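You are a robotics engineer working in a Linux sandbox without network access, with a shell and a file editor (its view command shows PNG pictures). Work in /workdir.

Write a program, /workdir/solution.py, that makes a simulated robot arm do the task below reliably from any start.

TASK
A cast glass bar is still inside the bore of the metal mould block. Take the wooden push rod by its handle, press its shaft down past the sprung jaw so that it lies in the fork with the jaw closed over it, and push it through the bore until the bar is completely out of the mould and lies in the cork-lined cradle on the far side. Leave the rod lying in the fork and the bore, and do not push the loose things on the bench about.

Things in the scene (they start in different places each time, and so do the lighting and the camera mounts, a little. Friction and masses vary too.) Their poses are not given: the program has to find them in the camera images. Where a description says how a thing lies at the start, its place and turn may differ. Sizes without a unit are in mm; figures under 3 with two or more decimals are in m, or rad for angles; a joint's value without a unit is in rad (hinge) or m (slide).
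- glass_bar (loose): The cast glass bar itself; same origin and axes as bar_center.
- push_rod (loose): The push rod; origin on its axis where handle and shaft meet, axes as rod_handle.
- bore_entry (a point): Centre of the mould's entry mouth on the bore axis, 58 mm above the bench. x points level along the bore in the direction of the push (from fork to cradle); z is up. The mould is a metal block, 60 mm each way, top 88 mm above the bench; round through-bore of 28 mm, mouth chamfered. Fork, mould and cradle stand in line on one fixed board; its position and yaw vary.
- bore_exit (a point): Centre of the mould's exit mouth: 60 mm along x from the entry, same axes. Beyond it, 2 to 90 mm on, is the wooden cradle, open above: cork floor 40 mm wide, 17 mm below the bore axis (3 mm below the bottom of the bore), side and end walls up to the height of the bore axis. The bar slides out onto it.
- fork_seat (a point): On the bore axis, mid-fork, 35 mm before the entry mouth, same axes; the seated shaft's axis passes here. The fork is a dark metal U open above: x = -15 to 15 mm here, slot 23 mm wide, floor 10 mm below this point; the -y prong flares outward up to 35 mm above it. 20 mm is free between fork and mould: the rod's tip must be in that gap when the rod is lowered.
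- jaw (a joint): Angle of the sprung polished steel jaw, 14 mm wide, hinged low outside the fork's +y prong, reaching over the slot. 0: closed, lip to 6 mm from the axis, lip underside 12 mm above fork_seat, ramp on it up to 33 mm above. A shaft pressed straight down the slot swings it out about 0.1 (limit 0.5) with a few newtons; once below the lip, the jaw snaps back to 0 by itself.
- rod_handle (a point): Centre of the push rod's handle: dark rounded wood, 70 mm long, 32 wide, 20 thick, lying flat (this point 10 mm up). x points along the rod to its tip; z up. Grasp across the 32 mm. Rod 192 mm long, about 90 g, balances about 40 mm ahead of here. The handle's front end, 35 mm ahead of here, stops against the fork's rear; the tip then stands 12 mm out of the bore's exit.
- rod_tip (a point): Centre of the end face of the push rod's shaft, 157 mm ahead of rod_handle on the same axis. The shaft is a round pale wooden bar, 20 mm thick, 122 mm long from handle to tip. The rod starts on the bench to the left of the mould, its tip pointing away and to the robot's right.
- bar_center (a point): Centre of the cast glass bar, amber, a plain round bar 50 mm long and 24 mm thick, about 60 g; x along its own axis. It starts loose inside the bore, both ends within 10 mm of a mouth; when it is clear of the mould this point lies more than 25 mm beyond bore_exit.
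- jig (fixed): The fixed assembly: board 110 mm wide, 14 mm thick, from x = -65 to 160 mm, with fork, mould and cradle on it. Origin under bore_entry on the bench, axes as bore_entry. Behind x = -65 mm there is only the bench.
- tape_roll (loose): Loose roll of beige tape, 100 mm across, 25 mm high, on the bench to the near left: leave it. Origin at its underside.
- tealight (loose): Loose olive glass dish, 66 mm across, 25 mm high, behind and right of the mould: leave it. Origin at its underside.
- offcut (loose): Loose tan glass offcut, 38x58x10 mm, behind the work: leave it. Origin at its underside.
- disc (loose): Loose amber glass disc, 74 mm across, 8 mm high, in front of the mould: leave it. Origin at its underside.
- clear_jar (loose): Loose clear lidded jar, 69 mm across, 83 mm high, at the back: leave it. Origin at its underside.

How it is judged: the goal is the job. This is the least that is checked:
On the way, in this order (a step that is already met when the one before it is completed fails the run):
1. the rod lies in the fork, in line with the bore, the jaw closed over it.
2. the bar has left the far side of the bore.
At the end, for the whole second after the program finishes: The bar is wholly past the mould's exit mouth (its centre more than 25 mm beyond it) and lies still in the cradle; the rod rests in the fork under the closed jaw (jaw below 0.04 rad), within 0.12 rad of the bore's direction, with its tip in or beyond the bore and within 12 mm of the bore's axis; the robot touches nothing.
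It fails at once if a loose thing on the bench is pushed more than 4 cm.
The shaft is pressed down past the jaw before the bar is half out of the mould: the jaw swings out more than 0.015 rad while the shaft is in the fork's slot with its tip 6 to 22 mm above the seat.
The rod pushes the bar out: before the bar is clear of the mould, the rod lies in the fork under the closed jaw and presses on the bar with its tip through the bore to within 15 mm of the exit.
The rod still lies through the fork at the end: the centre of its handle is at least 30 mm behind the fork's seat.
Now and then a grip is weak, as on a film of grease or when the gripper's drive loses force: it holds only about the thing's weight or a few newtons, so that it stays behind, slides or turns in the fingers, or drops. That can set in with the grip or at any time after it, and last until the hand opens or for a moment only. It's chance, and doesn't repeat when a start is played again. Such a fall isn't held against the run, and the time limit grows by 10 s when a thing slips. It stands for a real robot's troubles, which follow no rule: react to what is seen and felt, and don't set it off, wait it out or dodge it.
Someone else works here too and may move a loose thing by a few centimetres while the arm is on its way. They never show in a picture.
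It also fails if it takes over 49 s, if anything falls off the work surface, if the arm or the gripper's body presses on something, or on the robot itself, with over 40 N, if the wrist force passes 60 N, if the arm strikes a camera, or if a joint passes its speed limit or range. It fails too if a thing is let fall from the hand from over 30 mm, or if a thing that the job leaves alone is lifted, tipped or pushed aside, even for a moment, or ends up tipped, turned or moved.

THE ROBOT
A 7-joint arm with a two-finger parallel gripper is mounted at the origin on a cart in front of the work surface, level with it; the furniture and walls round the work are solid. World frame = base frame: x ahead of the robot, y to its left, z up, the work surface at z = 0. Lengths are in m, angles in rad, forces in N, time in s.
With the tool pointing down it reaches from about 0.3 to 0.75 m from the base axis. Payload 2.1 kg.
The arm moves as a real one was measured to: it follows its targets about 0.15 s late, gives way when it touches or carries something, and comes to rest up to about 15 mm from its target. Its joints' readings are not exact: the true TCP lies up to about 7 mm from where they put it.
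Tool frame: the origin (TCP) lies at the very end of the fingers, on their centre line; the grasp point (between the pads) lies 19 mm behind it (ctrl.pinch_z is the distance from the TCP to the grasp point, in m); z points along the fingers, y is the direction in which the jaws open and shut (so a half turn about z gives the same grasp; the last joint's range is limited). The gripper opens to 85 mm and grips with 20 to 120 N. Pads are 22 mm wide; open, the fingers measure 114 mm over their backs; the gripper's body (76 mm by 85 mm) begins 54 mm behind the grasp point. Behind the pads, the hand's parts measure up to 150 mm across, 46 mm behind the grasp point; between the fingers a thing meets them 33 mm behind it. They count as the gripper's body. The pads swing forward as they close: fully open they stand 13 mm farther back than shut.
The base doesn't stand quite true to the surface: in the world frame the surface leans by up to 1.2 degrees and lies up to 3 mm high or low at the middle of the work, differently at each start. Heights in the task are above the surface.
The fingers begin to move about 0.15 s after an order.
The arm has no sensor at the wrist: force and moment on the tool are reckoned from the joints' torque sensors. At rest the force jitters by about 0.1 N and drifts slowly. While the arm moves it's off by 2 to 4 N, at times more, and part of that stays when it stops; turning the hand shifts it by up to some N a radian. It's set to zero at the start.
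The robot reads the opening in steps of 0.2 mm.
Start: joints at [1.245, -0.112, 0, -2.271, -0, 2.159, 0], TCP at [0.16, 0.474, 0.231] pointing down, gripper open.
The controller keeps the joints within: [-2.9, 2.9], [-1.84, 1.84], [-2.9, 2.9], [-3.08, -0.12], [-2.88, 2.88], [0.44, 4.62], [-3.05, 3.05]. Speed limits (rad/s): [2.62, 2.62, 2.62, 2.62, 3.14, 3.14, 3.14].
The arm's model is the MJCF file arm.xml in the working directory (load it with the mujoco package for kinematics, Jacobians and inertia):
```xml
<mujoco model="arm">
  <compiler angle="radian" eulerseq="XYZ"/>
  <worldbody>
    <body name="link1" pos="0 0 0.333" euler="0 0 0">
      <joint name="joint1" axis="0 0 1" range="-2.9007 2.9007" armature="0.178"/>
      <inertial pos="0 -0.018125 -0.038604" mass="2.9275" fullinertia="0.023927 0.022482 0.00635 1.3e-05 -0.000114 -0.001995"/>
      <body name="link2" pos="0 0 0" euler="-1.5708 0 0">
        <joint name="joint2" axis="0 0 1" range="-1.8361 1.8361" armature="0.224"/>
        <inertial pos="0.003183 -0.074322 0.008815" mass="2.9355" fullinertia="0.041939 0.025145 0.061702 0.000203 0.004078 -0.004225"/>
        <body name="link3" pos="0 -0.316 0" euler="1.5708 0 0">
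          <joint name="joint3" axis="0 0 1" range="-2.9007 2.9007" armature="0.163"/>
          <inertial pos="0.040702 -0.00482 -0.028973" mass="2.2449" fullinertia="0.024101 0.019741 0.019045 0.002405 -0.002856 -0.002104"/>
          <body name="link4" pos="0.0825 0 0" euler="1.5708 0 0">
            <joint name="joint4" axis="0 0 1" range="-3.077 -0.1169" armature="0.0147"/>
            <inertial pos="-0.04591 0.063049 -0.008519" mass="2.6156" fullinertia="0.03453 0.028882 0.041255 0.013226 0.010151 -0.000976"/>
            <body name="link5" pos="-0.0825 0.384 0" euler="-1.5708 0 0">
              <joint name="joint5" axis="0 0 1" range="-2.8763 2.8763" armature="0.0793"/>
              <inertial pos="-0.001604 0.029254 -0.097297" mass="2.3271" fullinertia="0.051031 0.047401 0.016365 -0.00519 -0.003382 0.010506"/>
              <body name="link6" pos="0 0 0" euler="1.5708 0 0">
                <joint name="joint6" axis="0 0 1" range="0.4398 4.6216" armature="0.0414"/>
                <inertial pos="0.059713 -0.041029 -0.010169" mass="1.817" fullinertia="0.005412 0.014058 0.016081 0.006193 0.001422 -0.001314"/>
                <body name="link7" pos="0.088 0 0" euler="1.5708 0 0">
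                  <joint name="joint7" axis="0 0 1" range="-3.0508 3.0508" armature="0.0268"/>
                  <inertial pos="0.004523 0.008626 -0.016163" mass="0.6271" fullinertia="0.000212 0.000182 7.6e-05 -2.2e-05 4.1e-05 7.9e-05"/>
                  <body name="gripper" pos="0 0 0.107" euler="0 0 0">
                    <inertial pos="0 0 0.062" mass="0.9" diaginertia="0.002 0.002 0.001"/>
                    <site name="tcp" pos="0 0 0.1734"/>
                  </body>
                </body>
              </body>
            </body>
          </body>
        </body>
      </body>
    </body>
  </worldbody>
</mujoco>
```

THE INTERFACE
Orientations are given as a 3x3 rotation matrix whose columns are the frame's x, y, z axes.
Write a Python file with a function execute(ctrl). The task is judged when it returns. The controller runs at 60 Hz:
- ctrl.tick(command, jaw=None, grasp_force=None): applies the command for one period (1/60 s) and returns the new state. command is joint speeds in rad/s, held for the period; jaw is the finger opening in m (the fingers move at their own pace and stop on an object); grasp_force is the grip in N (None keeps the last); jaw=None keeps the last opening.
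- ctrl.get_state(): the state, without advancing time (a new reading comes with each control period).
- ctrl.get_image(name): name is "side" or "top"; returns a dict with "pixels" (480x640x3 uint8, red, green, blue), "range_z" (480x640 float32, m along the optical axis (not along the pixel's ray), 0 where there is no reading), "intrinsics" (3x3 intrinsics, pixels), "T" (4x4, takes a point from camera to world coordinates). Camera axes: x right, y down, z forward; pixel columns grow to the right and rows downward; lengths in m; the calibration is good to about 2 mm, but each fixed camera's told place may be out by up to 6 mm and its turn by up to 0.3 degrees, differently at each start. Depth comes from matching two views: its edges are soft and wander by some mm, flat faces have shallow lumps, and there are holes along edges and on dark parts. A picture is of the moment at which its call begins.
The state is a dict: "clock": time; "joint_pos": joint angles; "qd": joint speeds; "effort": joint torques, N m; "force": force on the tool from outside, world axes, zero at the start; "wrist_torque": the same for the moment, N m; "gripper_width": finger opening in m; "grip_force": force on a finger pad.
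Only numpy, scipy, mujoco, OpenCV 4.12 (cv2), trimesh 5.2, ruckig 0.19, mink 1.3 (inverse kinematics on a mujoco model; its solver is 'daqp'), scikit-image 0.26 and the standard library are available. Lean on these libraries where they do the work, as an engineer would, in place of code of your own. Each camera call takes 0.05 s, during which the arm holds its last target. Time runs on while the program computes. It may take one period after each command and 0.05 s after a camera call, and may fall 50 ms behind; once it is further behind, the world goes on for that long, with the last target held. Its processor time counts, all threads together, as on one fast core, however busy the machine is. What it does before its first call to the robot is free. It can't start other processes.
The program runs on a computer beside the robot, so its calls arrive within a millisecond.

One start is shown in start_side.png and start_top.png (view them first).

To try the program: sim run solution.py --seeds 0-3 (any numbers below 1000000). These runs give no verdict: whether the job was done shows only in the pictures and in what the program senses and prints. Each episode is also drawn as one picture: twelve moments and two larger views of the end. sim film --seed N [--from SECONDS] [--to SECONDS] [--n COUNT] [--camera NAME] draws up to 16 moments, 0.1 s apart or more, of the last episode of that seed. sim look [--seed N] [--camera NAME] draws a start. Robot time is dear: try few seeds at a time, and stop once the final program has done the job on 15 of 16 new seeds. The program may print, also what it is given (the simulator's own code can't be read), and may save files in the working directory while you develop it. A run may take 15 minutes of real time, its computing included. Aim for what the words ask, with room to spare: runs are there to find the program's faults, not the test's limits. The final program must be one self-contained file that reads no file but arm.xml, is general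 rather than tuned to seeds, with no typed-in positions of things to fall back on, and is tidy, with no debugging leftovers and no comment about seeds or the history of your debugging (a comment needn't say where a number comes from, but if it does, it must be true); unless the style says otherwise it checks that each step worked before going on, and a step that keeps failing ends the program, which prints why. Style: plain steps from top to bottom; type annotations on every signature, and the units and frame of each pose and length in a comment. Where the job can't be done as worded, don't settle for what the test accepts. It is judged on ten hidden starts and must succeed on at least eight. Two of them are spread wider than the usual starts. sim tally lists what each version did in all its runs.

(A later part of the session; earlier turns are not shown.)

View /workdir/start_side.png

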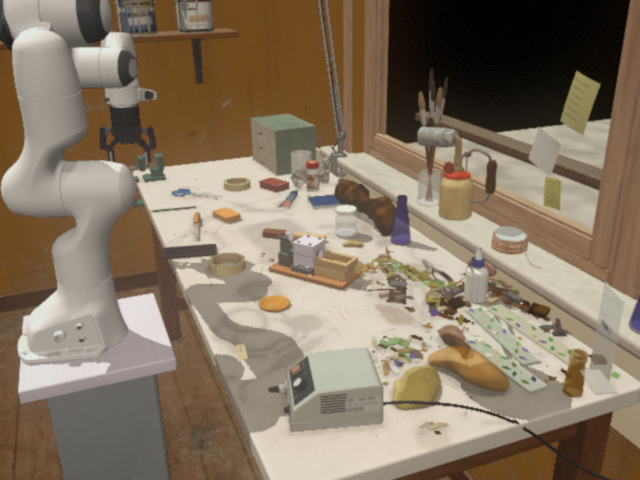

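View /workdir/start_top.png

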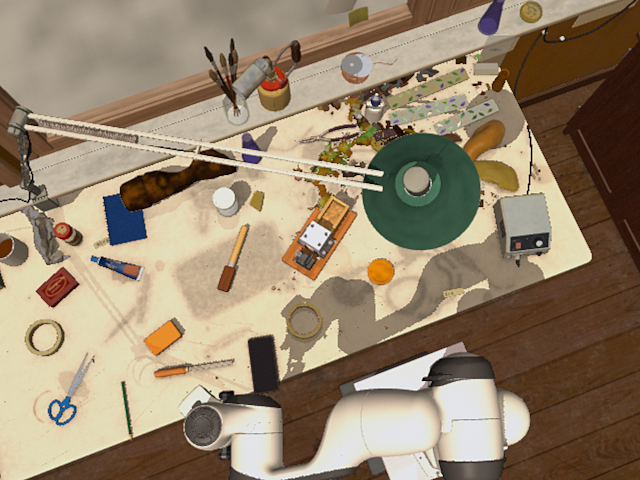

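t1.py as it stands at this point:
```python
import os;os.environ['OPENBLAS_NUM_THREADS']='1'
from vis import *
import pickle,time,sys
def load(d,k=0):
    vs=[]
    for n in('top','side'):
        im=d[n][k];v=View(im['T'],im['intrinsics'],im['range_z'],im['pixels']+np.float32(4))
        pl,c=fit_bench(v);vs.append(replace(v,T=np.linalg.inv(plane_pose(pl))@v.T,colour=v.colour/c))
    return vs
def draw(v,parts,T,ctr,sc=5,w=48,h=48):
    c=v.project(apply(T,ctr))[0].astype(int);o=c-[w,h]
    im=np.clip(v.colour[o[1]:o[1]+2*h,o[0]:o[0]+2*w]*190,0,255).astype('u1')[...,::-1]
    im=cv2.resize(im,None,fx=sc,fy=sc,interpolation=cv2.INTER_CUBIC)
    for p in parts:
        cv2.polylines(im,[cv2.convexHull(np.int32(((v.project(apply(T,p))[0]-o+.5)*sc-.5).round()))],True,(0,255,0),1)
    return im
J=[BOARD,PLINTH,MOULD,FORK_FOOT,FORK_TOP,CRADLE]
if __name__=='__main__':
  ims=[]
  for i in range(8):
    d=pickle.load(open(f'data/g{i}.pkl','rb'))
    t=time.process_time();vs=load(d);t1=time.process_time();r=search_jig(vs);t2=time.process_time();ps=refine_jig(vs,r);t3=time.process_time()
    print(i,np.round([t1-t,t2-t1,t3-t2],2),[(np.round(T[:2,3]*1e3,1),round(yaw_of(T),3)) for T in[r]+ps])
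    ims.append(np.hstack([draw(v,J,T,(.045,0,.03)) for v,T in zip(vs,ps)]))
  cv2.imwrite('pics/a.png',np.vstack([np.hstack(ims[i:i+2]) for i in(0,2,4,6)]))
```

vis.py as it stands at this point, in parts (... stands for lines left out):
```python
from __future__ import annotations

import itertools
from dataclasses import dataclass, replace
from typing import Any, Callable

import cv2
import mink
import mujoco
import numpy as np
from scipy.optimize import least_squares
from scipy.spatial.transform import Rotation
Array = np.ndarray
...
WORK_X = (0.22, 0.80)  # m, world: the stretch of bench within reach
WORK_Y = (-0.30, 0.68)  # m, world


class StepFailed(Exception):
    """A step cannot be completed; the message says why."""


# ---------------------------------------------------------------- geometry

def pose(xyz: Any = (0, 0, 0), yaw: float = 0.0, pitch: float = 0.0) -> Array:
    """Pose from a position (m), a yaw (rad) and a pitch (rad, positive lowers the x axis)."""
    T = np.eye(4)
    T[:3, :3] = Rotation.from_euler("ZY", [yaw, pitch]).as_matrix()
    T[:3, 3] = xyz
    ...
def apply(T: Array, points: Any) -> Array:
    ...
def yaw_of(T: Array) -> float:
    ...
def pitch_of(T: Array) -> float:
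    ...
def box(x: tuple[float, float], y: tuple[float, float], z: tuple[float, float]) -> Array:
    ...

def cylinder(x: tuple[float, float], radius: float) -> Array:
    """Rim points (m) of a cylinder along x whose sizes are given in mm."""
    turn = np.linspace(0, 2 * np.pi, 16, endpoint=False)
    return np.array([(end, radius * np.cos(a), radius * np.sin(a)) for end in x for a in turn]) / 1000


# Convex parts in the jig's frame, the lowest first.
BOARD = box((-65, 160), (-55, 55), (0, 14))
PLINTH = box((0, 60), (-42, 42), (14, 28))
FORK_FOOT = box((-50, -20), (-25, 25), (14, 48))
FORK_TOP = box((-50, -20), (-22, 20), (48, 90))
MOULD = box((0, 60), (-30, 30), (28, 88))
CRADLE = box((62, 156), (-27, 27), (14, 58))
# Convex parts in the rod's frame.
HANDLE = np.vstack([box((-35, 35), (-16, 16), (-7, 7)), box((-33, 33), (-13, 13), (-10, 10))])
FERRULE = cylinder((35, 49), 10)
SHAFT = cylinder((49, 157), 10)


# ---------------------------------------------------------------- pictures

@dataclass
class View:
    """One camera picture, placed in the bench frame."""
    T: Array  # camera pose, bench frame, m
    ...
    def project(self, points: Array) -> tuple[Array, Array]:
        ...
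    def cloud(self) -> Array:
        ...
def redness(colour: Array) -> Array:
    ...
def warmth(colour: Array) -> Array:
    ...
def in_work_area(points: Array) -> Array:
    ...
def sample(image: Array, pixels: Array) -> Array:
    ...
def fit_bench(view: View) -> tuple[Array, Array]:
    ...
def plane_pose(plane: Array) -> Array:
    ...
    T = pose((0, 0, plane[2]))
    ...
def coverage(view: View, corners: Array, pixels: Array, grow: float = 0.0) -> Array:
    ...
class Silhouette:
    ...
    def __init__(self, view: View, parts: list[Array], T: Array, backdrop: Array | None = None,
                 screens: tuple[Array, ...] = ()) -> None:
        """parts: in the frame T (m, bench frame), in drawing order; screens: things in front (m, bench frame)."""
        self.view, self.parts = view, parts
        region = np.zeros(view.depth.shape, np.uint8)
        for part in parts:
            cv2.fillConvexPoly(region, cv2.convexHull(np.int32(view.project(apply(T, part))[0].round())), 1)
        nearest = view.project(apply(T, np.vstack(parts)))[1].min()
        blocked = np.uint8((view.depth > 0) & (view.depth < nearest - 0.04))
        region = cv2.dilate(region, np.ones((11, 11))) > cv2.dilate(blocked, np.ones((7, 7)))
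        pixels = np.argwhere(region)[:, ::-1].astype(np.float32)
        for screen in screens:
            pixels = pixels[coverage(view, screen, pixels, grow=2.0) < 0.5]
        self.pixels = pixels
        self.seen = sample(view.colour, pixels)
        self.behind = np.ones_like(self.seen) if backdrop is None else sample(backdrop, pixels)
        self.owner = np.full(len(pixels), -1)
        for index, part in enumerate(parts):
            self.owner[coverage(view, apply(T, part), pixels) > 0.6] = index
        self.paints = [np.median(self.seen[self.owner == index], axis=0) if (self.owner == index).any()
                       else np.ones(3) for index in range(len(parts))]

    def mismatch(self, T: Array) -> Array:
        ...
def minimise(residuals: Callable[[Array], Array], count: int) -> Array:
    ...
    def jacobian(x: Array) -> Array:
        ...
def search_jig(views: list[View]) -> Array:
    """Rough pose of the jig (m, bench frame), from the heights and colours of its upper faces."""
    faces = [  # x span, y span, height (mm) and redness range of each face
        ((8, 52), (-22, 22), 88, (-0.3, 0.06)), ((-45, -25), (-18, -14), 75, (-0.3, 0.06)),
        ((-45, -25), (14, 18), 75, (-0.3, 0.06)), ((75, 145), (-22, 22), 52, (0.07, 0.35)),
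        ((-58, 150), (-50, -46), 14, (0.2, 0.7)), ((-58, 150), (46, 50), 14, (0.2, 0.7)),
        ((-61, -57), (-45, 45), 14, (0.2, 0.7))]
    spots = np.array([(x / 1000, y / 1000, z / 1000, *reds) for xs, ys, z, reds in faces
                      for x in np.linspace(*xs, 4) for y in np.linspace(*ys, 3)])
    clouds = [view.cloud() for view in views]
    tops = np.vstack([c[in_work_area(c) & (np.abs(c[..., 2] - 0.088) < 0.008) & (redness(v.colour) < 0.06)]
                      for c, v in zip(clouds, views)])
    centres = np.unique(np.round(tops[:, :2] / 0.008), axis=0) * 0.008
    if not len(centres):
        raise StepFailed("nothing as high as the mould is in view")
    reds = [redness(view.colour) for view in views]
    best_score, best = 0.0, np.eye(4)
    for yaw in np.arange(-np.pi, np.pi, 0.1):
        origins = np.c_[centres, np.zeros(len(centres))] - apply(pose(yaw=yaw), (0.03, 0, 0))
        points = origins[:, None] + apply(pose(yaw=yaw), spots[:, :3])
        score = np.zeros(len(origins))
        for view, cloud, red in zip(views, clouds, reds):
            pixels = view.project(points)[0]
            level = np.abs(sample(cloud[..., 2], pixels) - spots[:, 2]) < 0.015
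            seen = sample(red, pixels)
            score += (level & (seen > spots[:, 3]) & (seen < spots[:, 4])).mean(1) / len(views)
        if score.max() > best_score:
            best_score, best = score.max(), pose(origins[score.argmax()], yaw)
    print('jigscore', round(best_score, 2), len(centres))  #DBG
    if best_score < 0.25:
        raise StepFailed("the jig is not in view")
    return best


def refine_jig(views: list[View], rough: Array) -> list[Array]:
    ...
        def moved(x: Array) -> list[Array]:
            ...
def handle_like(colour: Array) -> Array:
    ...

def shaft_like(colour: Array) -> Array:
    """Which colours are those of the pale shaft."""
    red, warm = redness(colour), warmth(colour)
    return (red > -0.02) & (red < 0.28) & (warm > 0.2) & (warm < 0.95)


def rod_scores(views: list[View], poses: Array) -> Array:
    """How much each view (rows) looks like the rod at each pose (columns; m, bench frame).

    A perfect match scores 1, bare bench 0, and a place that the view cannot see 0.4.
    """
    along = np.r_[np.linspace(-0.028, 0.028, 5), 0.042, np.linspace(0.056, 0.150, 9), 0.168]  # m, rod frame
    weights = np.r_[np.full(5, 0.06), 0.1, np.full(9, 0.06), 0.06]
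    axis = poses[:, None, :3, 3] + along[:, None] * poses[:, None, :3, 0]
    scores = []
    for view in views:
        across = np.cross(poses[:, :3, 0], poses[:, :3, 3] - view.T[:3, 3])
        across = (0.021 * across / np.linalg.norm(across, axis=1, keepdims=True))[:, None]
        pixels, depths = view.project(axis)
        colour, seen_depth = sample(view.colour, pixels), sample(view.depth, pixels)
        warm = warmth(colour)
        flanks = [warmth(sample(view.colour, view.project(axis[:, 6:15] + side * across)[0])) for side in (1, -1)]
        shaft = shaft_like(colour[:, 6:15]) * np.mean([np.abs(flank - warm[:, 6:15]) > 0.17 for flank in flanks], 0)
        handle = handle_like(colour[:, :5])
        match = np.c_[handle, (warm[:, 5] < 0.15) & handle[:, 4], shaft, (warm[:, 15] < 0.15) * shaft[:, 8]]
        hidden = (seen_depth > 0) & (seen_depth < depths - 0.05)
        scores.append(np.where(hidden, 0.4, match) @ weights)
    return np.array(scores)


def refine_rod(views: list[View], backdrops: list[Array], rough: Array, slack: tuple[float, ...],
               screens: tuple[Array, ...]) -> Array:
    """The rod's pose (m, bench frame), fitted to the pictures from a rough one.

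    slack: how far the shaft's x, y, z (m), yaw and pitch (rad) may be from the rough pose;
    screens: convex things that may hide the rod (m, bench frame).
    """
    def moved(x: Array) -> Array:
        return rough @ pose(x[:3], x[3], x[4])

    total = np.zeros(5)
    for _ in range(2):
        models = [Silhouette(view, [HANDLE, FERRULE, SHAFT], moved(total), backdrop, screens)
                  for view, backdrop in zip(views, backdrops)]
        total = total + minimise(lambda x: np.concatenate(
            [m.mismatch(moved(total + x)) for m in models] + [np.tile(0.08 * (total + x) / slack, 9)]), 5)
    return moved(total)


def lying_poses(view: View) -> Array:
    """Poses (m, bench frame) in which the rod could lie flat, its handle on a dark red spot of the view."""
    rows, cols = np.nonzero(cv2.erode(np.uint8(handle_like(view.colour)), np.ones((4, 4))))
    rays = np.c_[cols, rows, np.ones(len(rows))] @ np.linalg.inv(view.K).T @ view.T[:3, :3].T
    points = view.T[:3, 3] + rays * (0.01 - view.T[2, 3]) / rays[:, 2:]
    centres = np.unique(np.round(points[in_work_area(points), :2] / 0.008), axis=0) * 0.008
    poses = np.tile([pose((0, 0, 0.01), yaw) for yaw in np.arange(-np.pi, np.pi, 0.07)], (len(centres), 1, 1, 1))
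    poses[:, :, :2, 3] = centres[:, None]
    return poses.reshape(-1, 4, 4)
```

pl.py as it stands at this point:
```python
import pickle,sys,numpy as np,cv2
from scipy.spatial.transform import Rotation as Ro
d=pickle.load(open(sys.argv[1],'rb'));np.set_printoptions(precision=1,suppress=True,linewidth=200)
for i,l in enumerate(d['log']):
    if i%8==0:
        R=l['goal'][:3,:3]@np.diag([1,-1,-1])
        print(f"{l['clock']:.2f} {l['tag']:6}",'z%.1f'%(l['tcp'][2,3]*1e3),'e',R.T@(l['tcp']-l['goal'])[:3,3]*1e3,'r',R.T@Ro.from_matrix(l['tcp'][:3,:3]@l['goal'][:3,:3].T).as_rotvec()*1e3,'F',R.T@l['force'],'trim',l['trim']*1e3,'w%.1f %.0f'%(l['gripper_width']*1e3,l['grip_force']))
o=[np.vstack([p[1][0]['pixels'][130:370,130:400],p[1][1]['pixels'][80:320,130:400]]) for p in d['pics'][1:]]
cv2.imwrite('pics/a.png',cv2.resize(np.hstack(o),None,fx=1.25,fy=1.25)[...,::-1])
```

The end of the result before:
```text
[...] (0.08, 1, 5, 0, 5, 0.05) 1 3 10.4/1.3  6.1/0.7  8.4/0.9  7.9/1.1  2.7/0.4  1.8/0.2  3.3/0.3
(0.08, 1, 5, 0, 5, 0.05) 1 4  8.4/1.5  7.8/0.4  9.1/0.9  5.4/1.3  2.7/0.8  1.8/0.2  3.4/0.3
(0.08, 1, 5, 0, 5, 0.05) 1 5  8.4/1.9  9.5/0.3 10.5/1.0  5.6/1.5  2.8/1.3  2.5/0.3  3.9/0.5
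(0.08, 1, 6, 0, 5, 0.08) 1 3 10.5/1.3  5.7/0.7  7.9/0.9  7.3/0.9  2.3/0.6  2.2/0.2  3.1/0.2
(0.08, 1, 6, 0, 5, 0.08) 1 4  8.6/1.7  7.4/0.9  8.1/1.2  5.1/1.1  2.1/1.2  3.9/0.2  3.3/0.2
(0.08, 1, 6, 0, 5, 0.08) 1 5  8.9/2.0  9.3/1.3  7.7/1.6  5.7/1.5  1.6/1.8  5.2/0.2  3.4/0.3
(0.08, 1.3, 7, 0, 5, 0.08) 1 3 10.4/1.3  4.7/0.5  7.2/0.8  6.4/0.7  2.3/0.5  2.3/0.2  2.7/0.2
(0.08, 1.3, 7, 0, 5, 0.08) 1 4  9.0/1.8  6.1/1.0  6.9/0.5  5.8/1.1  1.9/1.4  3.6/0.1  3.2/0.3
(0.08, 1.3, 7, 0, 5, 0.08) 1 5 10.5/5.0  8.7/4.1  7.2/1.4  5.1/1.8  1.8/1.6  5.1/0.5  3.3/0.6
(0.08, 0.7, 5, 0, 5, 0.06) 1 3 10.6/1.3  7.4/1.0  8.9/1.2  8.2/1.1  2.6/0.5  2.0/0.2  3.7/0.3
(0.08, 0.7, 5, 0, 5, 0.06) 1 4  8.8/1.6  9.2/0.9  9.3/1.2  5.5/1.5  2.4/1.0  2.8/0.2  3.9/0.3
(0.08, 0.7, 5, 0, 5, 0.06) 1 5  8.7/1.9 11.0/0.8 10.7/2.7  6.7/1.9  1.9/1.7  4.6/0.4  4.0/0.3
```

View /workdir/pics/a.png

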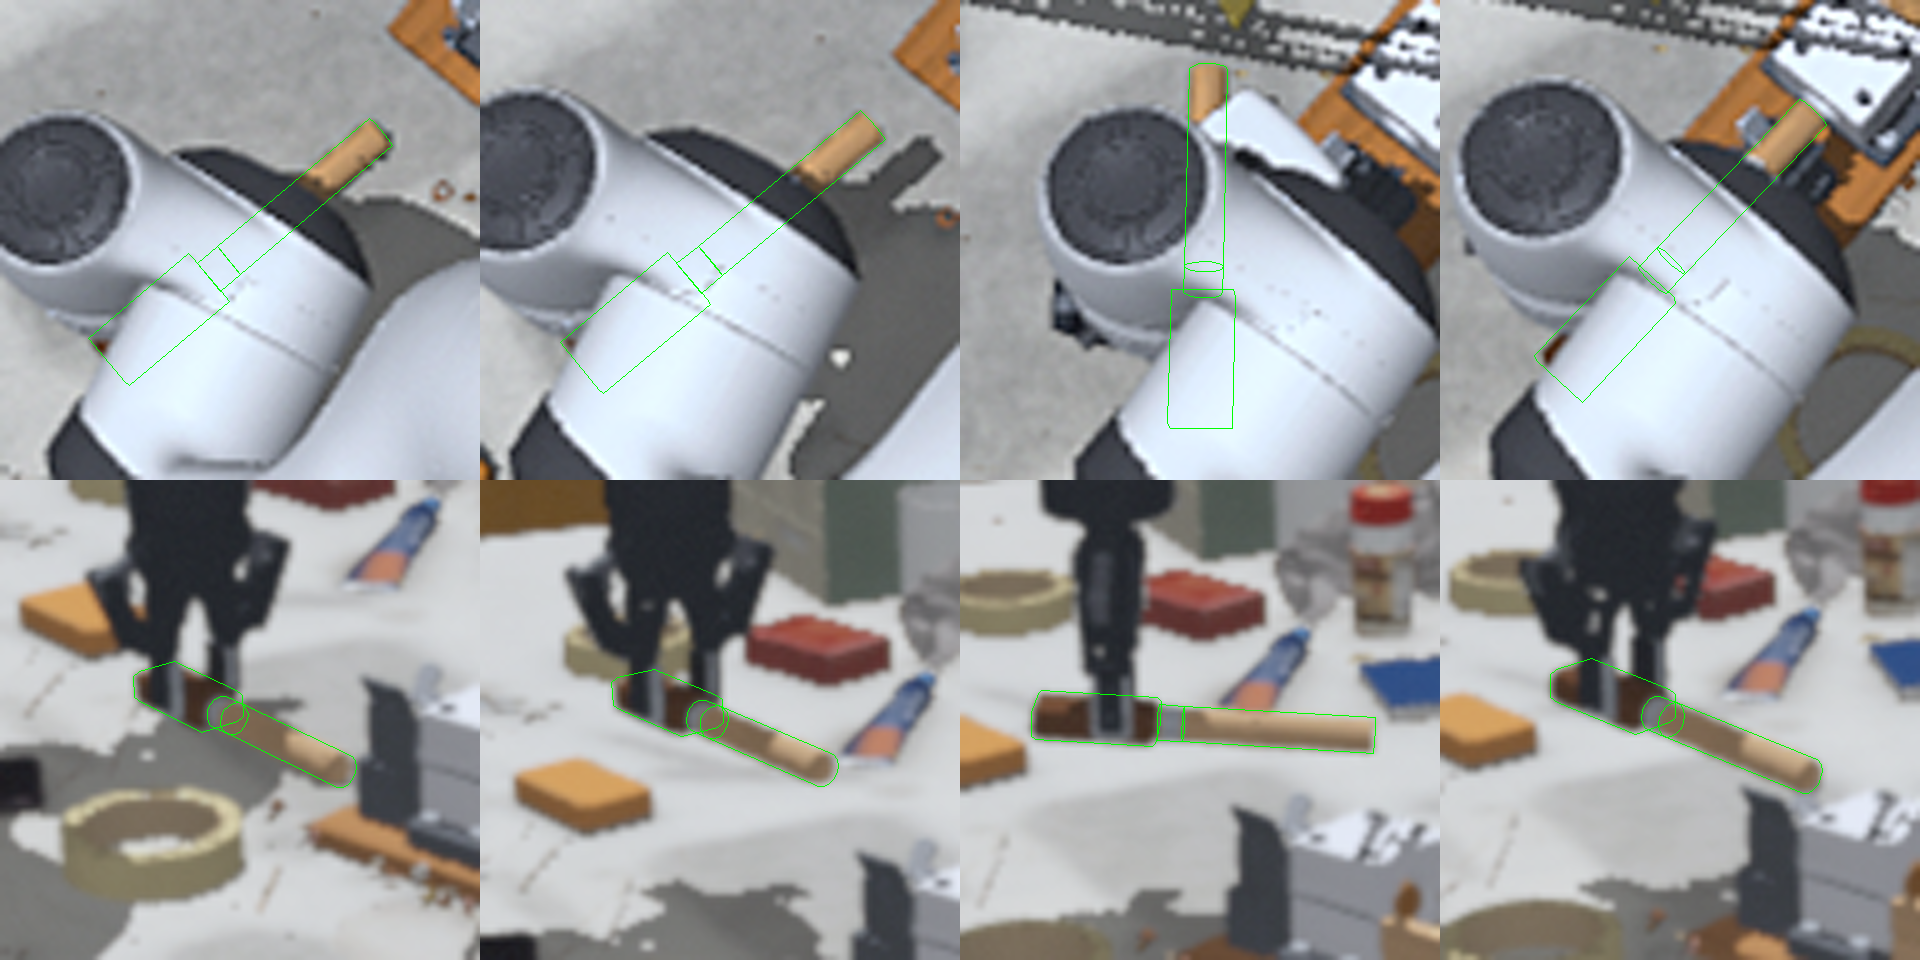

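```bash
cd /workdir; python - <<'E'
s=open('vis.py').read()
s=s.replace('from __future__ import annotations\n','''"""Push a cast glass bar out of its mould with the push rod.

Units are metres, radians, newtons and seconds unless a comment says otherwise. A pose is a 4x4 matrix.
  world frame: the robot's base.
  bench frame: the world frame, leant and raised so that the bench top is z = 0.
  jig frame:   on the bench under the bore's entry; x along the push, z up.
  rod frame:   at the centre of the handle; x towards the tip, z up when the rod lies flat.
  tool frame:  at the TCP; z along the fingers, y across the jaws.
"""
''').replace('"""\n\nimport itertools','"""\nimport itertools').replace("from dataclasses import dataclass, replace","from collections import deque\nfrom dataclasses import dataclass, replace")
a=s.index("WORK_X =");b=s.index("# ---------------------------------------------------------------- geometry")
s=s[:a]+'''DT = 1 / 60  # s, control period
CAMERAS = ("top", "side")
WORK_X = (0.22, 0.80)  # m, bench frame: the stretch of bench that is searched
WORK_Y = (-0.30, 0.68)  # m, bench frame

ROD_RADIUS = 0.010  # m, also the height of a lying rod's axis
TIP = np.array([0.157, 0.0, 0.0])  # m, rod frame
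GRASP_X = 0.005  # m, rod frame: where the fingers take the handle
BORE_Z = 0.058  # m, jig frame
CARRY_Z = 0.112  # m, bench frame: the rod's axis, high enough to clear fork and mould
# Places of the rod's tip along the bore: m, jig frame.
TIP_IN_GAP = -0.010
TIP_IN_BORE = 0.025
TIP_CLEARS_BAR = 0.065
TIP_AT_STOP = 0.072

OPEN = 0.075  # m, finger opening around the handle
PAD_ADVANCE = 0.0093  # m, tool z: how far the pads swing forward from OPEN to the handle's width
FIRM_GRIP, LIGHT_GRIP = 110.0, 20.0  # N
HAND_DOWN = np.diag([1.0, -1.0, -1.0, 1.0])  # turns the rod frame's axes into the tool frame's
ATTEMPTS = 4


class StepFailed(Exception):
    """A step did not work; the message says why."""


'''+s[b:]
s=s.replace("    print('jigscore', round(best_score, 2), len(centres))  #DBG\n","")
s=s.replace('''def box(''','''def shifted(T: Array, offset: Any) -> Array:
    """The pose T moved by an offset (m) in its parent frame."""
    return pose(offset) @ T


def box(''')
s=s.replace("# Convex parts in the jig's frame, the lowest first.","# Corners of convex parts: m, jig frame.").replace("# Convex parts in the rod's frame.","# Corners of convex parts: m, rod frame.")
s=s.replace("SHAFT = cylinder((49, 157), 10)\n","SHAFT = cylinder((49, 157), 10)\nROD = [HANDLE, FERRULE, SHAFT]\n").replace("Silhouette(view, [HANDLE, FERRULE, SHAFT]","Silhouette(view, ROD")
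s=s.replace('''def rod_scores(views: list[View], poses: Array) -> Array:
    """How much each view (rows) looks like the rod at each pose (columns; m, bench frame).

    A perfect match scores 1, bare bench 0, and a place that the view cannot see 0.4.
''','''def rod_evidence(views: list[View], poses: Array, screens: tuple[Array, ...]) -> Array:
    """Evidence for the rod at each pose (m, bench frame), summed over the views.

    A view gives 0.6 for a perfect match, -0.4 for bare bench and 0 for a place that it cannot see.
    screens: convex things that hide the rod (m, bench frame).
''')
s=s.replace("    scores = []\n    for view in views:\n        across","    evidence = np.zeros(len(poses))\n    for view in views:\n        across")
s=s.replace('''        scores.append(np.where(hidden, 0.4, match) @ weights)
    return np.array(scores)''','''        for screen in screens:
            hidden |= coverage(view, screen, pixels.reshape(-1, 2)).reshape(hidden.shape) > 0.5
        evidence += np.where(hidden, 0.0, match - 0.4) @ weights
    return evidence''')
s=s[:s.index("def lying_poses")]+'''def lying_poses(view: View, jig: Array, pitch: float) -> Array:
    """Poses (m, bench frame) of a rod with one end on the bench and its handle on a dark red spot of the view."""
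    height = ROD_RADIUS + max(TIP[0] * np.sin(pitch), -0.035 * np.sin(pitch))  # m, of the handle's centre
    rows, cols = np.nonzero(cv2.erode(np.uint8(handle_like(view.colour)), np.ones((4, 4))))
    rays = np.c_[cols, rows, np.ones(len(rows))] @ np.linalg.inv(view.K).T @ view.T[:3, :3].T
    points = view.T[:3, 3] + rays * (height - view.T[2, 3]) / rays[:, 2:]
    from_jig = apply(np.linalg.inv(jig), points)
    wanted = in_work_area(points) & (np.linalg.norm(points, axis=1) < 0.8) & (from_jig[:, 1] > -0.12)
    centres = np.unique(np.round(points[wanted, :2] / 0.008), axis=0) * 0.008
    turns = [pose((0, 0, height), yaw, pitch) for yaw in yaw_of(jig) + np.arange(-2.1, 2.1, 0.07)]
    poses = np.tile(turns, (len(centres), 1, 1, 1))
    poses[:, :, :2, 3] = centres[:, None]
    return poses.reshape(-1, 4, 4)


class Scene:
    """Both cameras, brought into agreement on the bench and the jig, and what they show of the rod."""

    def __init__(self, ctrl: Any) -> None:
        self.ctrl = ctrl
        raw = [View(image["T"], image["intrinsics"], image["range_z"], image["pixels"] + np.float32(4))
               for image in map(ctrl.get_image, CAMERAS)]
        planes, self.bench_colours = zip(*map(fit_bench, raw))
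        self.bench = plane_pose(np.mean(planes, axis=0))  # m, world frame
        views = [replace(view, T=np.linalg.inv(plane_pose(plane)) @ view.T, colour=view.colour / colour)
                 for view, plane, colour in zip(raw, planes, self.bench_colours)]
        jigs = refine_jig(views, search_jig(views))
        self.jig = np.mean(jigs, axis=0)  # m, bench frame
        self.views = [replace(view, T=self.jig @ np.linalg.inv(jig) @ view.T) for view, jig in zip(views, jigs)]
        self.screens = (apply(self.jig, FORK_TOP), apply(self.jig, MOULD))  # they hide a seated rod
        self.backdrops = [np.ones_like(view.colour) for view in views]
        self.rod_start = self.lying_rod()  # m, bench frame
        for view, backdrop in zip(self.views, self.backdrops):
            backdrop[:] = view.colour
            outline = cv2.convexHull(np.int32(view.project(apply(self.rod_start, np.vstack(ROD)))[0].round()))
            cv2.fillConvexPoly(backdrop, outline, (1, 1, 1))
            cv2.polylines(backdrop, [outline], True, (1, 1, 1), 6)

    def look(self) -> None:
        """Take fresh pictures."""
        images = [self.ctrl.get_image(name) for name in CAMERAS]
        self.views = [replace(view, depth=image["range_z"], colour=(image["pixels"] + np.float32(4)) / colour)
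                      for view, image, colour in zip(self.views, images, self.bench_colours)]

    def rod_at(self, tip_x: float, y: float = 0.0, z: float = BORE_Z) -> Array:
        """Pose (m, bench frame) of a rod parallel to the bore with its tip at the given place (m, jig frame)."""
        return self.jig @ pose((tip_x - TIP[0], y, z))

    def tip_of(self, rod: Array) -> Array:
        """The tip (m, jig frame) of a rod at the given pose (m, bench frame)."""
        return apply(np.linalg.inv(self.jig) @ rod, TIP)

    def best_rod(self, poses: Array, needed: float, slack: tuple[float, ...], seated: bool = False,
                 penalty: Array | float = 0.0) -> Array | None:
        """The best of some rod poses (m, bench frame), refined; None if its evidence is less than needed."""
        if not len(poses):
            return None
        screens = self.screens if seated else ()
        evidence = rod_evidence(self.views, poses, screens)
        best = np.argmax(evidence - penalty)
        if evidence[best] < needed:
            return None
        return refine_rod(self.views, self.backdrops, poses[best], slack, screens)

    def lying_rod(self) -> Array:
        """The rod (m, bench frame), flat on the bench or leaning on something, with the arm out of the way."""
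        slack = (0.02, 0.02, 0.02, 0.2, 0.2)
        rod = self.best_rod(lying_poses(self.views[0], self.jig, 0.0), 0.7, slack)
        if rod is None:
            poses = [lying_poses(self.views[0], self.jig, pitch) for pitch in (-0.5, -0.35, -0.17, 0.0, 0.15)]
            rod = self.best_rod(np.vstack(poses), 0.45, slack)
        if rod is None:
            raise StepFailed("the rod is not in view")
        return rod

    def rod_near(self, rod: Array) -> Array | None:
        """The lying rod (m, bench frame) within a few centimetres of where it was."""
        steps = np.linspace(-0.06, 0.06, 21)  # m
        offsets = np.array([(x, y, 0) for x in steps for y in steps])
        turns = np.linspace(-0.48, 0.48, 17)  # rad
        poses = np.tile([pose(rod[:3, 3], yaw_of(rod) + turn, pitch_of(rod)) for turn in turns],
                        (len(offsets), 1, 1, 1))
        poses[:, :, :3, 3] += offsets[:, None]
        penalty = 2 * np.linalg.norm(offsets, axis=1)[:, None] + 0.2 * np.abs(turns)
        return self.best_rod(poses.reshape(-1, 4, 4), 0.1, (0.01, 0.01, 0.001, 0.1, 0.005), penalty=penalty.ravel())

    def rod_in_bore(self) -> Array | None:
        """The rod (m, bench frame) if it lies through the fork with its tip in the bore."""
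        poses = np.array([self.rod_at(x) for x in np.arange(TIP_AT_STOP, 0.0, -0.003)])
        return self.best_rod(poses, 0.08, (0.02, 0.002, 0.003, 0.02, 0.03), seated=True)

    def bar_in_cradle(self) -> bool:
        """Whether a camera sees amber glass where the cradle was empty."""
        spots = apply(self.jig, [(x, y, 0.060) for x in np.linspace(0.080, 0.140, 13) for y in (-0.008, 0, 0.008)])
        shares = []
        for view, backdrop in zip(self.views, self.backdrops):
            pixels = view.project(spots)[0]
            shares.append(np.mean(warmth(sample(view.colour, pixels)) > warmth(sample(backdrop, pixels)) + 0.2))
        return max(shares) > 0.25


# ---------------------------------------------------------------- the arm

class Arm:
    """Moves the TCP along straight lines, with joint feedback against the arm's lag, sag and friction."""

    def __init__(self, ctrl: Any, model: mujoco.MjModel, bench: Array) -> None:
        """bench: the bench frame's pose (m, world frame)."""
        self.ctrl, self.bench = ctrl, bench
        self.state = ctrl.get_state()
        self.target = self.state["joint_pos"].copy()  # rad, the controller's own target
        self.plan = mink.Configuration(model, self.target.copy())
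        self.measured = mink.Configuration(model)
        self.reach = mink.FrameTask("tcp", "site", position_cost=1.0, orientation_cost=0.5)
        self.elbow = mink.PostureTask(model, cost=[0, 0, 0.02, 0, 0, 0, 0])
        self.elbow.set_target(np.zeros(7))
        self.limits = [mink.ConfigurationLimit(model, min_distance_from_limits=0.08)]
        self.planned = deque([self.plan.q] * 6, maxlen=6)  # rad; the oldest is where the arm should be now
        self.forces = deque([self.state["force"]] * 3, maxlen=3)  # N, world frame
        self.zero = np.zeros(3)  # N, world frame
        self.trim = np.zeros(7)  # rad
        self.goal = self.tcp()  # m, bench frame
        self.jaw, self.grip = OPEN, FIRM_GRIP

    def tcp(self) -> Array:
        """The TCP's pose by the joint readings (m, bench frame)."""
        self.measured.update(self.state["joint_pos"])
        return np.linalg.inv(self.bench) @ self.measured.get_transform_frame_to_world("tcp", "site").as_matrix()

    def force(self) -> Array:
        """Force on the tool since the last tare (N, bench frame)."""
        return (np.mean(self.forces, axis=0) - self.zero) @ self.bench[:3, :3]

    def tare(self) -> None:
        """Take the present force reading as zero."""
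        self.zero = np.mean(self.forces, axis=0)

    def step(self, goal: Array) -> None:
        """One control period towards a TCP pose (m, bench frame)."""
        self.goal = goal
        self.reach.set_target(mink.SE3.from_matrix(self.bench @ goal))
        speed = mink.solve_ik(self.plan, [self.reach, self.elbow], DT, "daqp", 1e-6, limits=self.limits)
        self.plan.integrate_inplace(speed, DT)
        self.planned.append(self.plan.q)
        error = self.planned[0] - self.state["joint_pos"]
        error_rate = (self.planned[1] - self.planned[0]) / DT - self.state["qd"]
        self.trim = np.clip(self.trim + 5.0 * DT * np.clip(error, -0.01, 0.01), -0.05, 0.05)
        wanted = self.plan.q + 0.08 * speed + error + 0.06 * error_rate + self.trim
        command = np.clip((wanted - self.target) / DT, -1.9, 1.9)
        self.target += command * DT
        self.state = self.ctrl.tick(command, self.jaw, self.grip)
        self.forces.append(self.state["force"])

    def halt(self) -> None:
        """Stop where the arm is now."""
        self.plan.update(self.state["joint_pos"].copy())
        self.planned.extend([self.plan.q] * self.planned.maxlen)
        self.goal = self.tcp()
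        self.wait(0.15)

    def wait(self, seconds: float) -> None:
        """Hold the present goal."""
        for _ in range(round(seconds / DT)):
            self.step(self.goal)

    def settle(self, seconds: float = 0.6) -> None:
        """Hold the goal until the arm is still and a held rod's tip is within 1 mm of its place."""
        for _ in range(round(seconds / DT)):
            self.step(self.goal)
            if (np.linalg.norm(apply(self.tcp(), TIP) - apply(self.goal, TIP)) < 0.001
                    and np.abs(self.state["qd"]).max() < 0.015):
                return

    def move(self, goal: Array, speed: float = 0.25, limit: float = 22.0) -> None:
        """Move through free space to a TCP pose (m, bench frame) at a mean speed (m/s); limit: N."""
        start = self.goal
        travel = goal[:3, 3] - start[:3, 3]
        turn = Rotation.from_matrix(start[:3, :3].T @ goal[:3, :3]).as_rotvec()
        distance = np.linalg.norm(travel)
        seconds = max(distance / speed, 2.8 * np.sqrt(distance), np.linalg.norm(turn) / 0.9, 0.3)
        self.tare()
        for u in np.linspace(0, 1, round(seconds / DT) + 1)[1:]:
            share = u ** 3 * (10 - 15 * u + 6 * u * u)
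            waypoint = shifted(start, share * travel)
            waypoint[:3, :3] = start[:3, :3] @ Rotation.from_rotvec(share * turn).as_matrix()
            self.step(waypoint)
            if np.linalg.norm(self.force()) > limit:
                self.halt()
                raise StepFailed("the arm met something on its way")

    def feel(self, travel: Array, speed: float, limit: float, soft: tuple[Array, ...] = ()) -> bool:
        """Creep by travel (m, bench frame; speed in m/s), giving way along the soft unit vectors.

        Returns True if it was stopped by a force of limit (N) against the motion.
        """
        start, distance = self.goal, np.linalg.norm(travel)
        given = np.zeros(3)  # m, bench frame
        for share in np.linspace(0, 1, round(distance / speed / DT) + 2)[1:]:
            force = self.force()
            if -force @ travel / distance > limit or np.linalg.norm(force) > 28:
                self.halt()
                return True
            for axis in soft:
                given += axis * 0.003 * DT * (force @ axis - np.clip(force @ axis, -3.5, 3.5))
            self.step(shifted(start, share * travel + given))
        return False

    def fingers(self, opening: float, grip: float = FIRM_GRIP) -> None:
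        """Order a finger opening (m) and grip (N), and wait until the fingers have stopped."""
        self.jaw, self.grip = opening, grip
        self.wait(0.3)
        for _ in range(10):
            before = self.state["gripper_width"]
            self.wait(0.1)
            if abs(self.state["gripper_width"] - before) < 0.0005:
                return

    def holds_something(self) -> bool:
        """Whether the fingers are closed on a thing as thick as the rod."""
        return self.jaw == 0.0 and 0.016 < self.state["gripper_width"] < 0.037


# ---------------------------------------------------------------- the job

class Job:
    """The steps of the task. Each checks its result and raises StepFailed if it is wrong."""

    def __init__(self, scene: Scene, arm: Arm) -> None:
        self.scene, self.arm = scene, arm
        self.along, self.left, self.up = scene.jig[:3, :3].T  # the jig's axes, bench frame
        self.lookout = pose(arm.goal[:3, 3], yaw_of(scene.jig)) @ HAND_DOWN  # TCP clear of both views; m, bench frame
        self.taken = np.eye(4)  # the rod as it was grasped; m, tool frame
        self.held = np.eye(4)  # the rod as it was last seen; m, tool frame
        self.grasp_z = 0.003  # m, bench frame: the TCP's reading with the fingers just clear of the bench
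        self.seated = False  # whether the shaft is under the jaw

    def rod(self) -> Array:
        """Where the held rod is believed to be (m, bench frame)."""
        return self.arm.tcp() @ self.held

    def carry_to(self, rod: Array) -> None:
        """Bring the held rod to a pose (m, bench frame) and come to rest."""
        self.arm.move(rod @ np.linalg.inv(self.held), speed=0.2)
        self.arm.settle()

    def see_held_rod(self, in_fork: bool = False) -> None:
        """Measure how the rod sits in the hand now."""
        if not self.arm.holds_something():
            raise StepFailed("the rod is not in the hand")
        self.scene.look()
        changes = np.array(list(itertools.product(np.linspace(-0.04, 0.04, 17), np.linspace(-0.8, 1.0, 46))))
        poses = np.tile(np.eye(4), (len(changes), 1, 1))
        poses[:, 0, 3] = changes[:, 0]
        poses[:, :3, :3] = Rotation.from_rotvec(np.outer(changes[:, 1], [0, 1, 0])).as_matrix()
        slack = (0.02, 0.001 if in_fork else 0.004, 0.003, 0.001, 0.2)
        rod = self.scene.best_rod(self.rod() @ poses, 0.0, slack, in_fork, np.abs(changes) @ (3.0, 0.3))
        if rod is None:
            raise StepFailed("the rod is not seen in the hand")
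        self.held = np.linalg.inv(self.arm.tcp()) @ rod

    def check_grip(self, in_fork: bool = False) -> None:
        """Measure the rod in the hand, and fail if the grip is weak or the rod has slipped far."""
        self.see_held_rod(in_fork)
        slip = np.linalg.inv(self.taken) @ self.held
        if abs(pitch_of(slip)) > 0.14 or abs(slip[0, 3]) > 0.015 or abs(slip[2, 3]) > 0.010:
            raise StepFailed("the rod slipped in the fingers")
        if self.arm.state["grip_force"] < 0.3 * FIRM_GRIP:
            self.arm.wait(0.3)
            if self.arm.state["grip_force"] < 0.3 * FIRM_GRIP:
                raise StepFailed("the grip is weak")

    def close_on(self, rod: Array) -> None:
        """Close the fingers on the handle of a rod at a pose (m, bench frame)."""
        self.arm.fingers(0.0)
        if not self.arm.holds_something():
            raise StepFailed("the fingers missed the handle")
        # The pads centre the handle and turn it into line with themselves.
        x, _, z = apply(np.linalg.inv(self.arm.tcp()), rod[:3, 3])
        self.taken = self.held = pose((x, 0, z)) @ HAND_DOWN

    def pick_up(self, rod: Array) -> None:
        """Take the rod, last seen at a pose (m, bench frame), by its handle and lift it."""
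        arm = self.arm

        def hand(above: float) -> Array:
            """TCP pose (m, bench frame) over the handle, some height (m) above the rod's underside."""
            return rod @ pose((GRASP_X, 0, above - ROD_RADIUS)) @ HAND_DOWN

        flat = abs(pitch_of(rod)) < 0.05 and rod[2, 3] < 0.017
        if flat:
            rod = pose((*rod[:2, 3], ROD_RADIUS), yaw_of(rod))
        for height in (0.11, 0.04):  # m; the rod may be moved while the hand is on its way
            for _ in range(3):
                arm.move(hand(height))
                arm.settle(0.25)
                self.scene.look()
                before, rod = rod, self.scene.rod_near(rod)
                if rod is None:
                    raise StepFailed("the rod is no longer where it was")
                if np.abs(apply(rod, [0 * TIP, TIP]) - apply(before, [0 * TIP, TIP])).max() < 0.008:
                    rod = before
                    break
        arm.move(hand(0.008))
        arm.settle(0.25)
        if flat:
            arm.tare()
            touched = arm.feel(-0.036 * self.up, speed=0.025, limit=7.0)
            if not touched or arm.goal[2, 3] > 0.005:
                raise StepFailed("the fingers did not come down on the bench beside the handle")
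            self.grasp_z = arm.goal[2, 3] + PAD_ADVANCE + 0.002
        arm.move(hand(self.grasp_z))
        arm.settle(0.3)
        self.close_on(rod)
        self.carry_to(shifted(self.rod(), 0.035 * self.up))
        self.check_grip()

    def line_up(self) -> None:
        """Bring the rod over the fork, in line with the bore, with its tip over the gap."""
        rod = self.rod()
        self.arm.move(shifted(self.arm.goal, max(CARRY_Z - rod[2, 3], 0.0) * self.up))
        self.carry_to(self.scene.rod_at(TIP_IN_GAP, y=0.085, z=CARRY_Z))  # beside the board
        self.check_grip()
        wanted = self.scene.rod_at(TIP_IN_GAP, z=CARRY_Z - 0.004)
        for _ in range(4):
            self.carry_to(wanted)
            self.check_grip()
            if np.all(np.abs(self.scene.tip_of(self.rod()) - self.scene.tip_of(wanted)) < (0.0025, 0.002, 0.003)):
                return
        raise StepFailed("the rod would not stay in line with the fork")

    def press_in(self) -> None:
        """Press the shaft down past the jaw onto the fork's floor."""
        self.arm.tare()
        for _ in range(3):
            tip = self.scene.tip_of(self.arm.goal @ self.held)
            self.arm.feel((BORE_Z - tip[2]) * self.up, speed=0.03, limit=15.0, soft=(self.left,))
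            self.arm.wait(0.25)
            self.seated = self.scene.tip_of(self.rod())[2] < BORE_Z + 0.008
            self.check_grip(in_fork=True)
            above = self.scene.tip_of(self.rod())[2] - BORE_Z
            self.seated = above < 0.008
            if above < 0.0025:
                return
        raise StepFailed("the shaft did not go down past the jaw")

    def advance(self, tip_x: float, speed: float, limit: float) -> bool:
        """Slide the seated rod until its tip is at tip_x (m, jig frame); True if limit (N) stopped it."""
        travel = tip_x - self.scene.tip_of(self.arm.goal @ self.held)[0]
        return self.arm.feel(travel * self.along, speed, limit, soft=(self.left, self.up))

    def enter_bore(self) -> None:
        """Slide the tip into the bore, far enough for the jig to carry the rod."""
        self.advance(TIP_IN_BORE, speed=0.035, limit=16.0)
        self.arm.wait(0.2)
        self.see_held_rod(in_fork=True)
        tip = self.scene.tip_of(self.rod())
        if tip[0] < 0.012 or abs(tip[2] - BORE_Z) > 0.010:
            raise StepFailed("the tip did not enter the bore")

    def push_home(self) -> None:
        """Push until the handle touches the fork."""
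        if not self.advance(TIP_AT_STOP - 0.008, speed=0.04, limit=18.0):
            load = max(-self.arm.force() @ self.along, 0.0)
            self.advance(TIP_AT_STOP + 0.005, speed=0.015, limit=load + 5.0)
        self.arm.wait(0.1)

    def take_seated_rod(self, rod: Array) -> None:
        """Grasp again a rod that lies in fork and bore at a pose (m, bench frame)."""
        hand = rod @ pose((GRASP_X, 0, self.grasp_z - ROD_RADIUS)) @ HAND_DOWN
        self.arm.move(shifted(hand, 0.07 * self.up))
        self.arm.move(hand)
        self.arm.settle()
        self.arm.tare()
        self.close_on(rod)
        self.seated = True

    def let_go(self) -> None:
        """Open the fingers and raise the hand."""
        self.arm.fingers(OPEN)
        self.seated = False
        self.arm.move(shifted(self.arm.goal, max(0.125 - self.arm.goal[2, 3], 0.0) * self.up), limit=35.0)

    def put_down(self) -> Array:
        """Lay a badly held rod back on the free bench where it started; returns its pose (m, bench frame)."""
        arm, start = self.arm, self.scene.rod_start
        if self.seated:  # the jaw only lets the shaft out lengthways
            self.advance(-0.056, speed=0.05, limit=20.0)
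        place = pose((*start[:2, 3], self.grasp_z), yaw_of(start)) @ pose((GRASP_X, 0, 0)) @ HAND_DOWN
        if np.linalg.norm((arm.goal - place)[:2, 3]) < 0.06:
            place = pose((*arm.goal[:2, 3], self.grasp_z), yaw_of(arm.goal)) @ HAND_DOWN
        else:
            arm.move(shifted(arm.goal, (CARRY_Z - arm.goal[2, 3]) * self.up), speed=0.12)
            arm.move(shifted(place, (CARRY_Z - place[2, 3]) * self.up), speed=0.2)
        # A light grip lets the bench turn the rod level; backing off keeps a drooping tip from digging in.
        droop = max(pitch_of(self.rod()), 0.0)
        arm.fingers(0.0, LIGHT_GRIP)
        arm.tare()
        arm.feel(place[:3, 3] - arm.goal[:3, 3] - 0.6 * TIP[0] * (1 - np.cos(droop)) * place[:3, 0], 0.06, 15.0)
        arm.wait(0.15)
        handle = apply(arm.goal, self.taken[:3, 3])
        return pose((*handle[:2], ROD_RADIUS), yaw_of(arm.goal))

    def recover(self) -> tuple[Array, bool]:
        """Free the hand and find the rod; returns its pose (m, bench frame) and whether it is in the bore."""
        laid = None
        if self.arm.holds_something() and not (self.seated and self.scene.tip_of(self.rod())[0] > 0.012):
            laid = self.put_down()
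        self.let_go()
        self.scene.look()
        if laid is not None and (rod := self.scene.rod_near(laid)) is not None:
            return rod, False
        if laid is None and (rod := self.scene.rod_in_bore()) is not None:
            return rod, True
        self.arm.move(self.lookout, speed=0.3)
        self.scene.look()
        return self.scene.lying_rod(), False

    def check_result(self) -> None:
        """With the hand clear, check that the rod is pushed home and the bar is in the cradle."""
        self.arm.wait(0.2)
        self.scene.look()
        rod = self.scene.rod_in_bore()
        if rod is None:
            raise StepFailed("the rod is not lying in the fork and the bore")
        if self.scene.tip_of(rod)[0] < TIP_CLEARS_BAR:
            raise StepFailed("the rod stopped short of the bore's exit")
        if not self.scene.bar_in_cradle():
            raise StepFailed("the bar is not seen in the cradle")


def execute(ctrl: Any) -> None:
    """Do the task; a step that fails is followed by a fresh grasp, a few times at most."""
    model = mujoco.MjModel.from_xml_path("arm.xml")
    try:
        scene = Scene(ctrl)
    except StepFailed as reason:
        print(f"Not started: {reason}.")
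        return
    job = Job(scene, Arm(ctrl, model, scene.bench))
    rod, in_bore = scene.rod_start, False  # m, bench frame
    for attempt in range(1, ATTEMPTS + 1):
        try:
            if attempt > 1:
                rod, in_bore = job.recover()
            if in_bore:
                job.take_seated_rod(rod)
            else:
                job.pick_up(rod)
                job.line_up()
                job.press_in()
                job.enter_bore()
            job.push_home()
            job.let_go()
            job.check_result()
        except StepFailed as reason:
            print(f"Attempt {attempt} failed at {job.arm.state['clock']:.1f} s: {reason}.")
        else:
            print("Done: the bar is in the cradle and the rod lies in the fork and the bore.")
            return
    print(f"Giving up after {ATTEMPTS} attempts.")
'''
open('solution.py','w').write(s)
E
cat > harness.py <<'E'

# ---- development harness
import pickle,os,sys as _s
_L=[];_P=[];_tag=['']
def _wrap(cls,n):
    f=getattr(cls,n)
    def g(self,*a,**k):
        _tag[0]=n;return f(self,*a,**k)
    setattr(cls,n,g)
for _n in 'pick_up close_on line_up press_in enter_bore push_home let_go put_down recover take_seated_rod'.split():_wrap(Job,_n)
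_st=Arm.step
HOOK=None
def _step(self,goal):
    if HOOK:HOOK(self,_tag[0])
    _st(self,goal);_L.append(dict(self.state,goal=goal,tcp=self.tcp(),trim=self.trim.copy(),tag=_tag[0],f=self.force()))
Arm.step=_step
_br=Scene.best_rod
def _best(self,poses,needed,slack,seated=False,penalty=0.):
    r=_br(self,poses,needed,slack,seated,penalty);t=_L[-1]['clock'] if _L else 0
    if r is not None:
        e=rod_evidence(self.views,r[None],self.screens if seated else ())[0];D=np.linalg.inv(self.jig)@r
        print(f'{t:.1f} {_tag[0]} ev {e:.2f} tip',np.round(self.tip_of(r)*1e3,1),f'yaw {yaw_of(D):.3f} pitch {pitch_of(D):.3f}')
    else: print(f'{t:.1f} none')
    _P.append((t,_tag[0],[replace(v,colour=v.colour.astype('f2')) for v in self.views],r));_P[-1]=(*_P[-1][:2],[vars(v) for v in _P[-1][2]],r)
    return r
Scene.best_rod=_best
_i=Scene.__init__;_S=[]
def _init(self,c):_S.append(self);_i(self,c);print('jig',self.jig[:2,3].round(3),round(yaw_of(self.jig),2))
Scene.__init__=_init
_ex=execute
def execute(ctrl):
    try:_ex(ctrl)
    finally:
        n='logs/%d.pkl'%round(_S[0].jig[0,3]*1e4);print(n)
        pickle.dump(dict(log=_L,pics=_P,jig=_S[0].jig),open(n,'wb'))
E
mkdir -p logs; cat > show.py <<'E'
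import pickle,sys
from solution import *
from t1 import draw
d=pickle.load(open(sys.argv[1],'rb'));np.set_printoptions(precision=1,suppress=True,linewidth=200);Ji=np.linalg.inv(d['jig'])
t0,t1,k=map(float,sys.argv[2:5])
for l in d['log'][::int(k)]:
    if t0<l['clock']<t1:
        print(f"{l['clock']:.2f} {l['tag'][:6]}",(Ji@l['tcp'])[:3,3]*1e3,'etip',Ji[:3,:3]@(apply(l['tcp'],TIP)-apply(l['goal'],TIP))*1e3,'F',Ji[:3,:3]@l['f'],'w%.1f %.0f'%(l['gripper_width']*1e3,l['grip_force']))
ims=[]
for t,tag,vs,r in d['pics']:
    T=r if r is not None else d['jig']
    im=np.vstack([draw(View(**{**v,'colour':v['colour'].astype('f4')}),ROD if r is not None else [],T,(.07,0,0),4,48,44) for v in vs]);cv2.putText(im,f'{t:.1f} {tag}',(5,20),0,.6,(0,0,255),2);ims.append(im)
ims=ims[-10:]
while len(ims)%5:ims.append(ims[0]*0)
cv2.imwrite('pics/a.png',np.vstack([np.hstack(ims[i:i+5]) for i in range(0,len(ims),5)]))
E
cat > t4.py <<'E'
from solution import *
import pickle,glob,time
class C:
    def __init__(s,d):s.d=d
    def get_image(s,n):return s.d[n][0]
for f in sorted(glob.glob('data/g*')):
    t=time.time();s=Scene(C(pickle.load(open(f,'rb'))));t=time.time()-t;c=lying_poses(s.views[0],s.jig,0);e=rod_evidence(s.views,c,());far=np.linalg.norm(c[:,:3,3]-s.rod_start[:3,3],axis=1)>.06
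    print(f,round(t,2),len(c),e.max().round(2),e[far].max().round(2),c[far][e[far].argmax(),:2,3],s.rod_start[:3,3].round(3),s.rod_in_bore() is None)
E
python t4.py && cat solution.py harness.py > dev.py && sim run dev.py --seeds 1-2
```

```text
data/g0.pkl 1.3 5100 0.8 0.53 [ 0.776 -0.184] [0.553 0.282 0.008] True
data/g1.pkl 1.23 4680 1.14 0.38 [ 0.76  -0.232] [0.469 0.445 0.008] True
data/g2.pkl 0.99 4380 1.14 0.44 [ 0.768 -0.184] [0.482 0.413 0.008] True
data/g3.pkl 0.85 4260 1.2 0.41 [ 0.768 -0.224] [0.491 0.457 0.008] True
data/g4.pkl 0.86 4980 0.9 0.22 [ 0.768 -0.176] [0.457 0.327 0.009] True
data/g5.pkl 0.81 4620 1.2 0.44 [ 0.768 -0.216] [0.414 0.488 0.008] True
data/g6.pkl 0.81 2040 1.2 0.28 [ 0.752 -0.24 ] [0.463 0.468 0.01 ] True
data/g7.pkl 0.62 3840 1.2 0.18 [ 0.64  -0.064] [0.511 0.475 0.009] True
seed 1: ran (20.64 s, 0.99 s of it while the program computed)
  peaks (forces smoothed over 0.04 s; joint_speed as a share of its limit): {'wrist_N': 7.73, 'joint_speed': 0.41}
  printed:
    0.0  ev 0.75 tip [ 89.3 167.5   8.1] yaw -0.154 pitch 0.001
    jig [0.514 0.083] -0.52
    3.0 pick_up ev 0.16 tip [ 87.4 163.1  10. ] yaw -0.174 pitch 0.000
    4.2 pick_up ev 0.25 tip [ 87.4 167.9   8.6] yaw -0.145 pitch 0.002
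    7.8 close_on ev 0.54 tip [ 87.4 168.6  44.5] yaw -0.154 pitch 0.001
    10.3 line_up ev 0.61 tip [-10.   85.3 114.5] yaw 0.004 pitch -0.003
    11.8 line_up ev 0.58 tip [-11.    0.9 109.6] yaw 0.003 pitch -0.002
    13.8 press_in ev 0.34 tip [-9.2  0.1 57.9] yaw -0.000 pitch -0.015
    15.2 enter_bore ev 0.23 tip [26.   0.6 57.5] yaw -0.001 pitch -0.005
    18.9 let_go ev 0.17 tip [73.1  0.4 58. ] yaw 0.002 pitch -0.008
    Done: the bar is in the cradle and the rod lies in the fork and the bore.
    logs/5143.pkl
seed 2: stopped at 21.72 s: the program stopped with an error, or used up its computing time (21.72 s, 1.05 s of it while the program computed)
  peaks (forces smoothed over 0.04 s; joint_speed as a share of its limit): {'wrist_N': 13.32, 'joint_speed': 0.42}; upsets: ['push_rod was moved 19 mm at 2.5 s']
  printed:
    Traceback (most recent call last):
      File "/workdir/dev.py", line 831, in execute
        pickle.dump(dict(log=_L,pics=_P,jig=_S[0].jig),open(n,'wb'))
        ~~~~~~~~~~~^^^^^^^^^^^^^^^^^^^^^^^^^^^^^^^^^^^^^^^^^^^^^^^^^
    OSError: [Errno 27] File too large
    0.0  ev 1.04 tip [-247.9  136.6    7.3] yaw -0.113 pitch -0.001
    jig [0.562 0.03 ] -1.04
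    3.8 pick_up ev 0.69 tip [-232.9  146.7    7.1] yaw -0.106 pitch 0.002
    4.7 pick_up ev 0.66 tip [-233.2  146.8    6.7] yaw -0.111 pitch 0.002
    5.8 pick_up ev 0.66 tip [-233.   146.8    7. ] yaw -0.108 pitch 0.002
    9.9 close_on ev 0.51 tip [-232.   141.4   44. ] yaw -0.106 pitch 0.007
    12.6 line_up ev 0.50 tip [-12.5  84.9 110.7] yaw 0.004 pitch 0.012
    14.2 line_up ev 0.40 tip [-10.3  -2.2 108.5] yaw 0.000 pitch -0.001
    14.6 line_up ev 0.58 tip [-9.900e+00  1.000e-01  1.087e+02] yaw 0.001 pitch -0.003
    16.6 press_in ev 0.08 tip [-6.6  0.9 57. ] yaw 0.002 pitch 0.004
    17.8 enter_bore ev 0.06 tip [25.7  0.9 58.3] yaw -0.000 pitch 0.000
    21.6 let_go ev 0.06 tip [71.7  4.6 56.3] yaw -0.007 pitch 0.003
    Done: the bar is in the cradle and the rod lies in the fork and the bore.
    logs/5620.pkl
seed 1 drawn, picture: /workdir/pics/film_11_1.png
seed 2 drawn, picture: /workdir/pics/film_11_2.png
2 run
```

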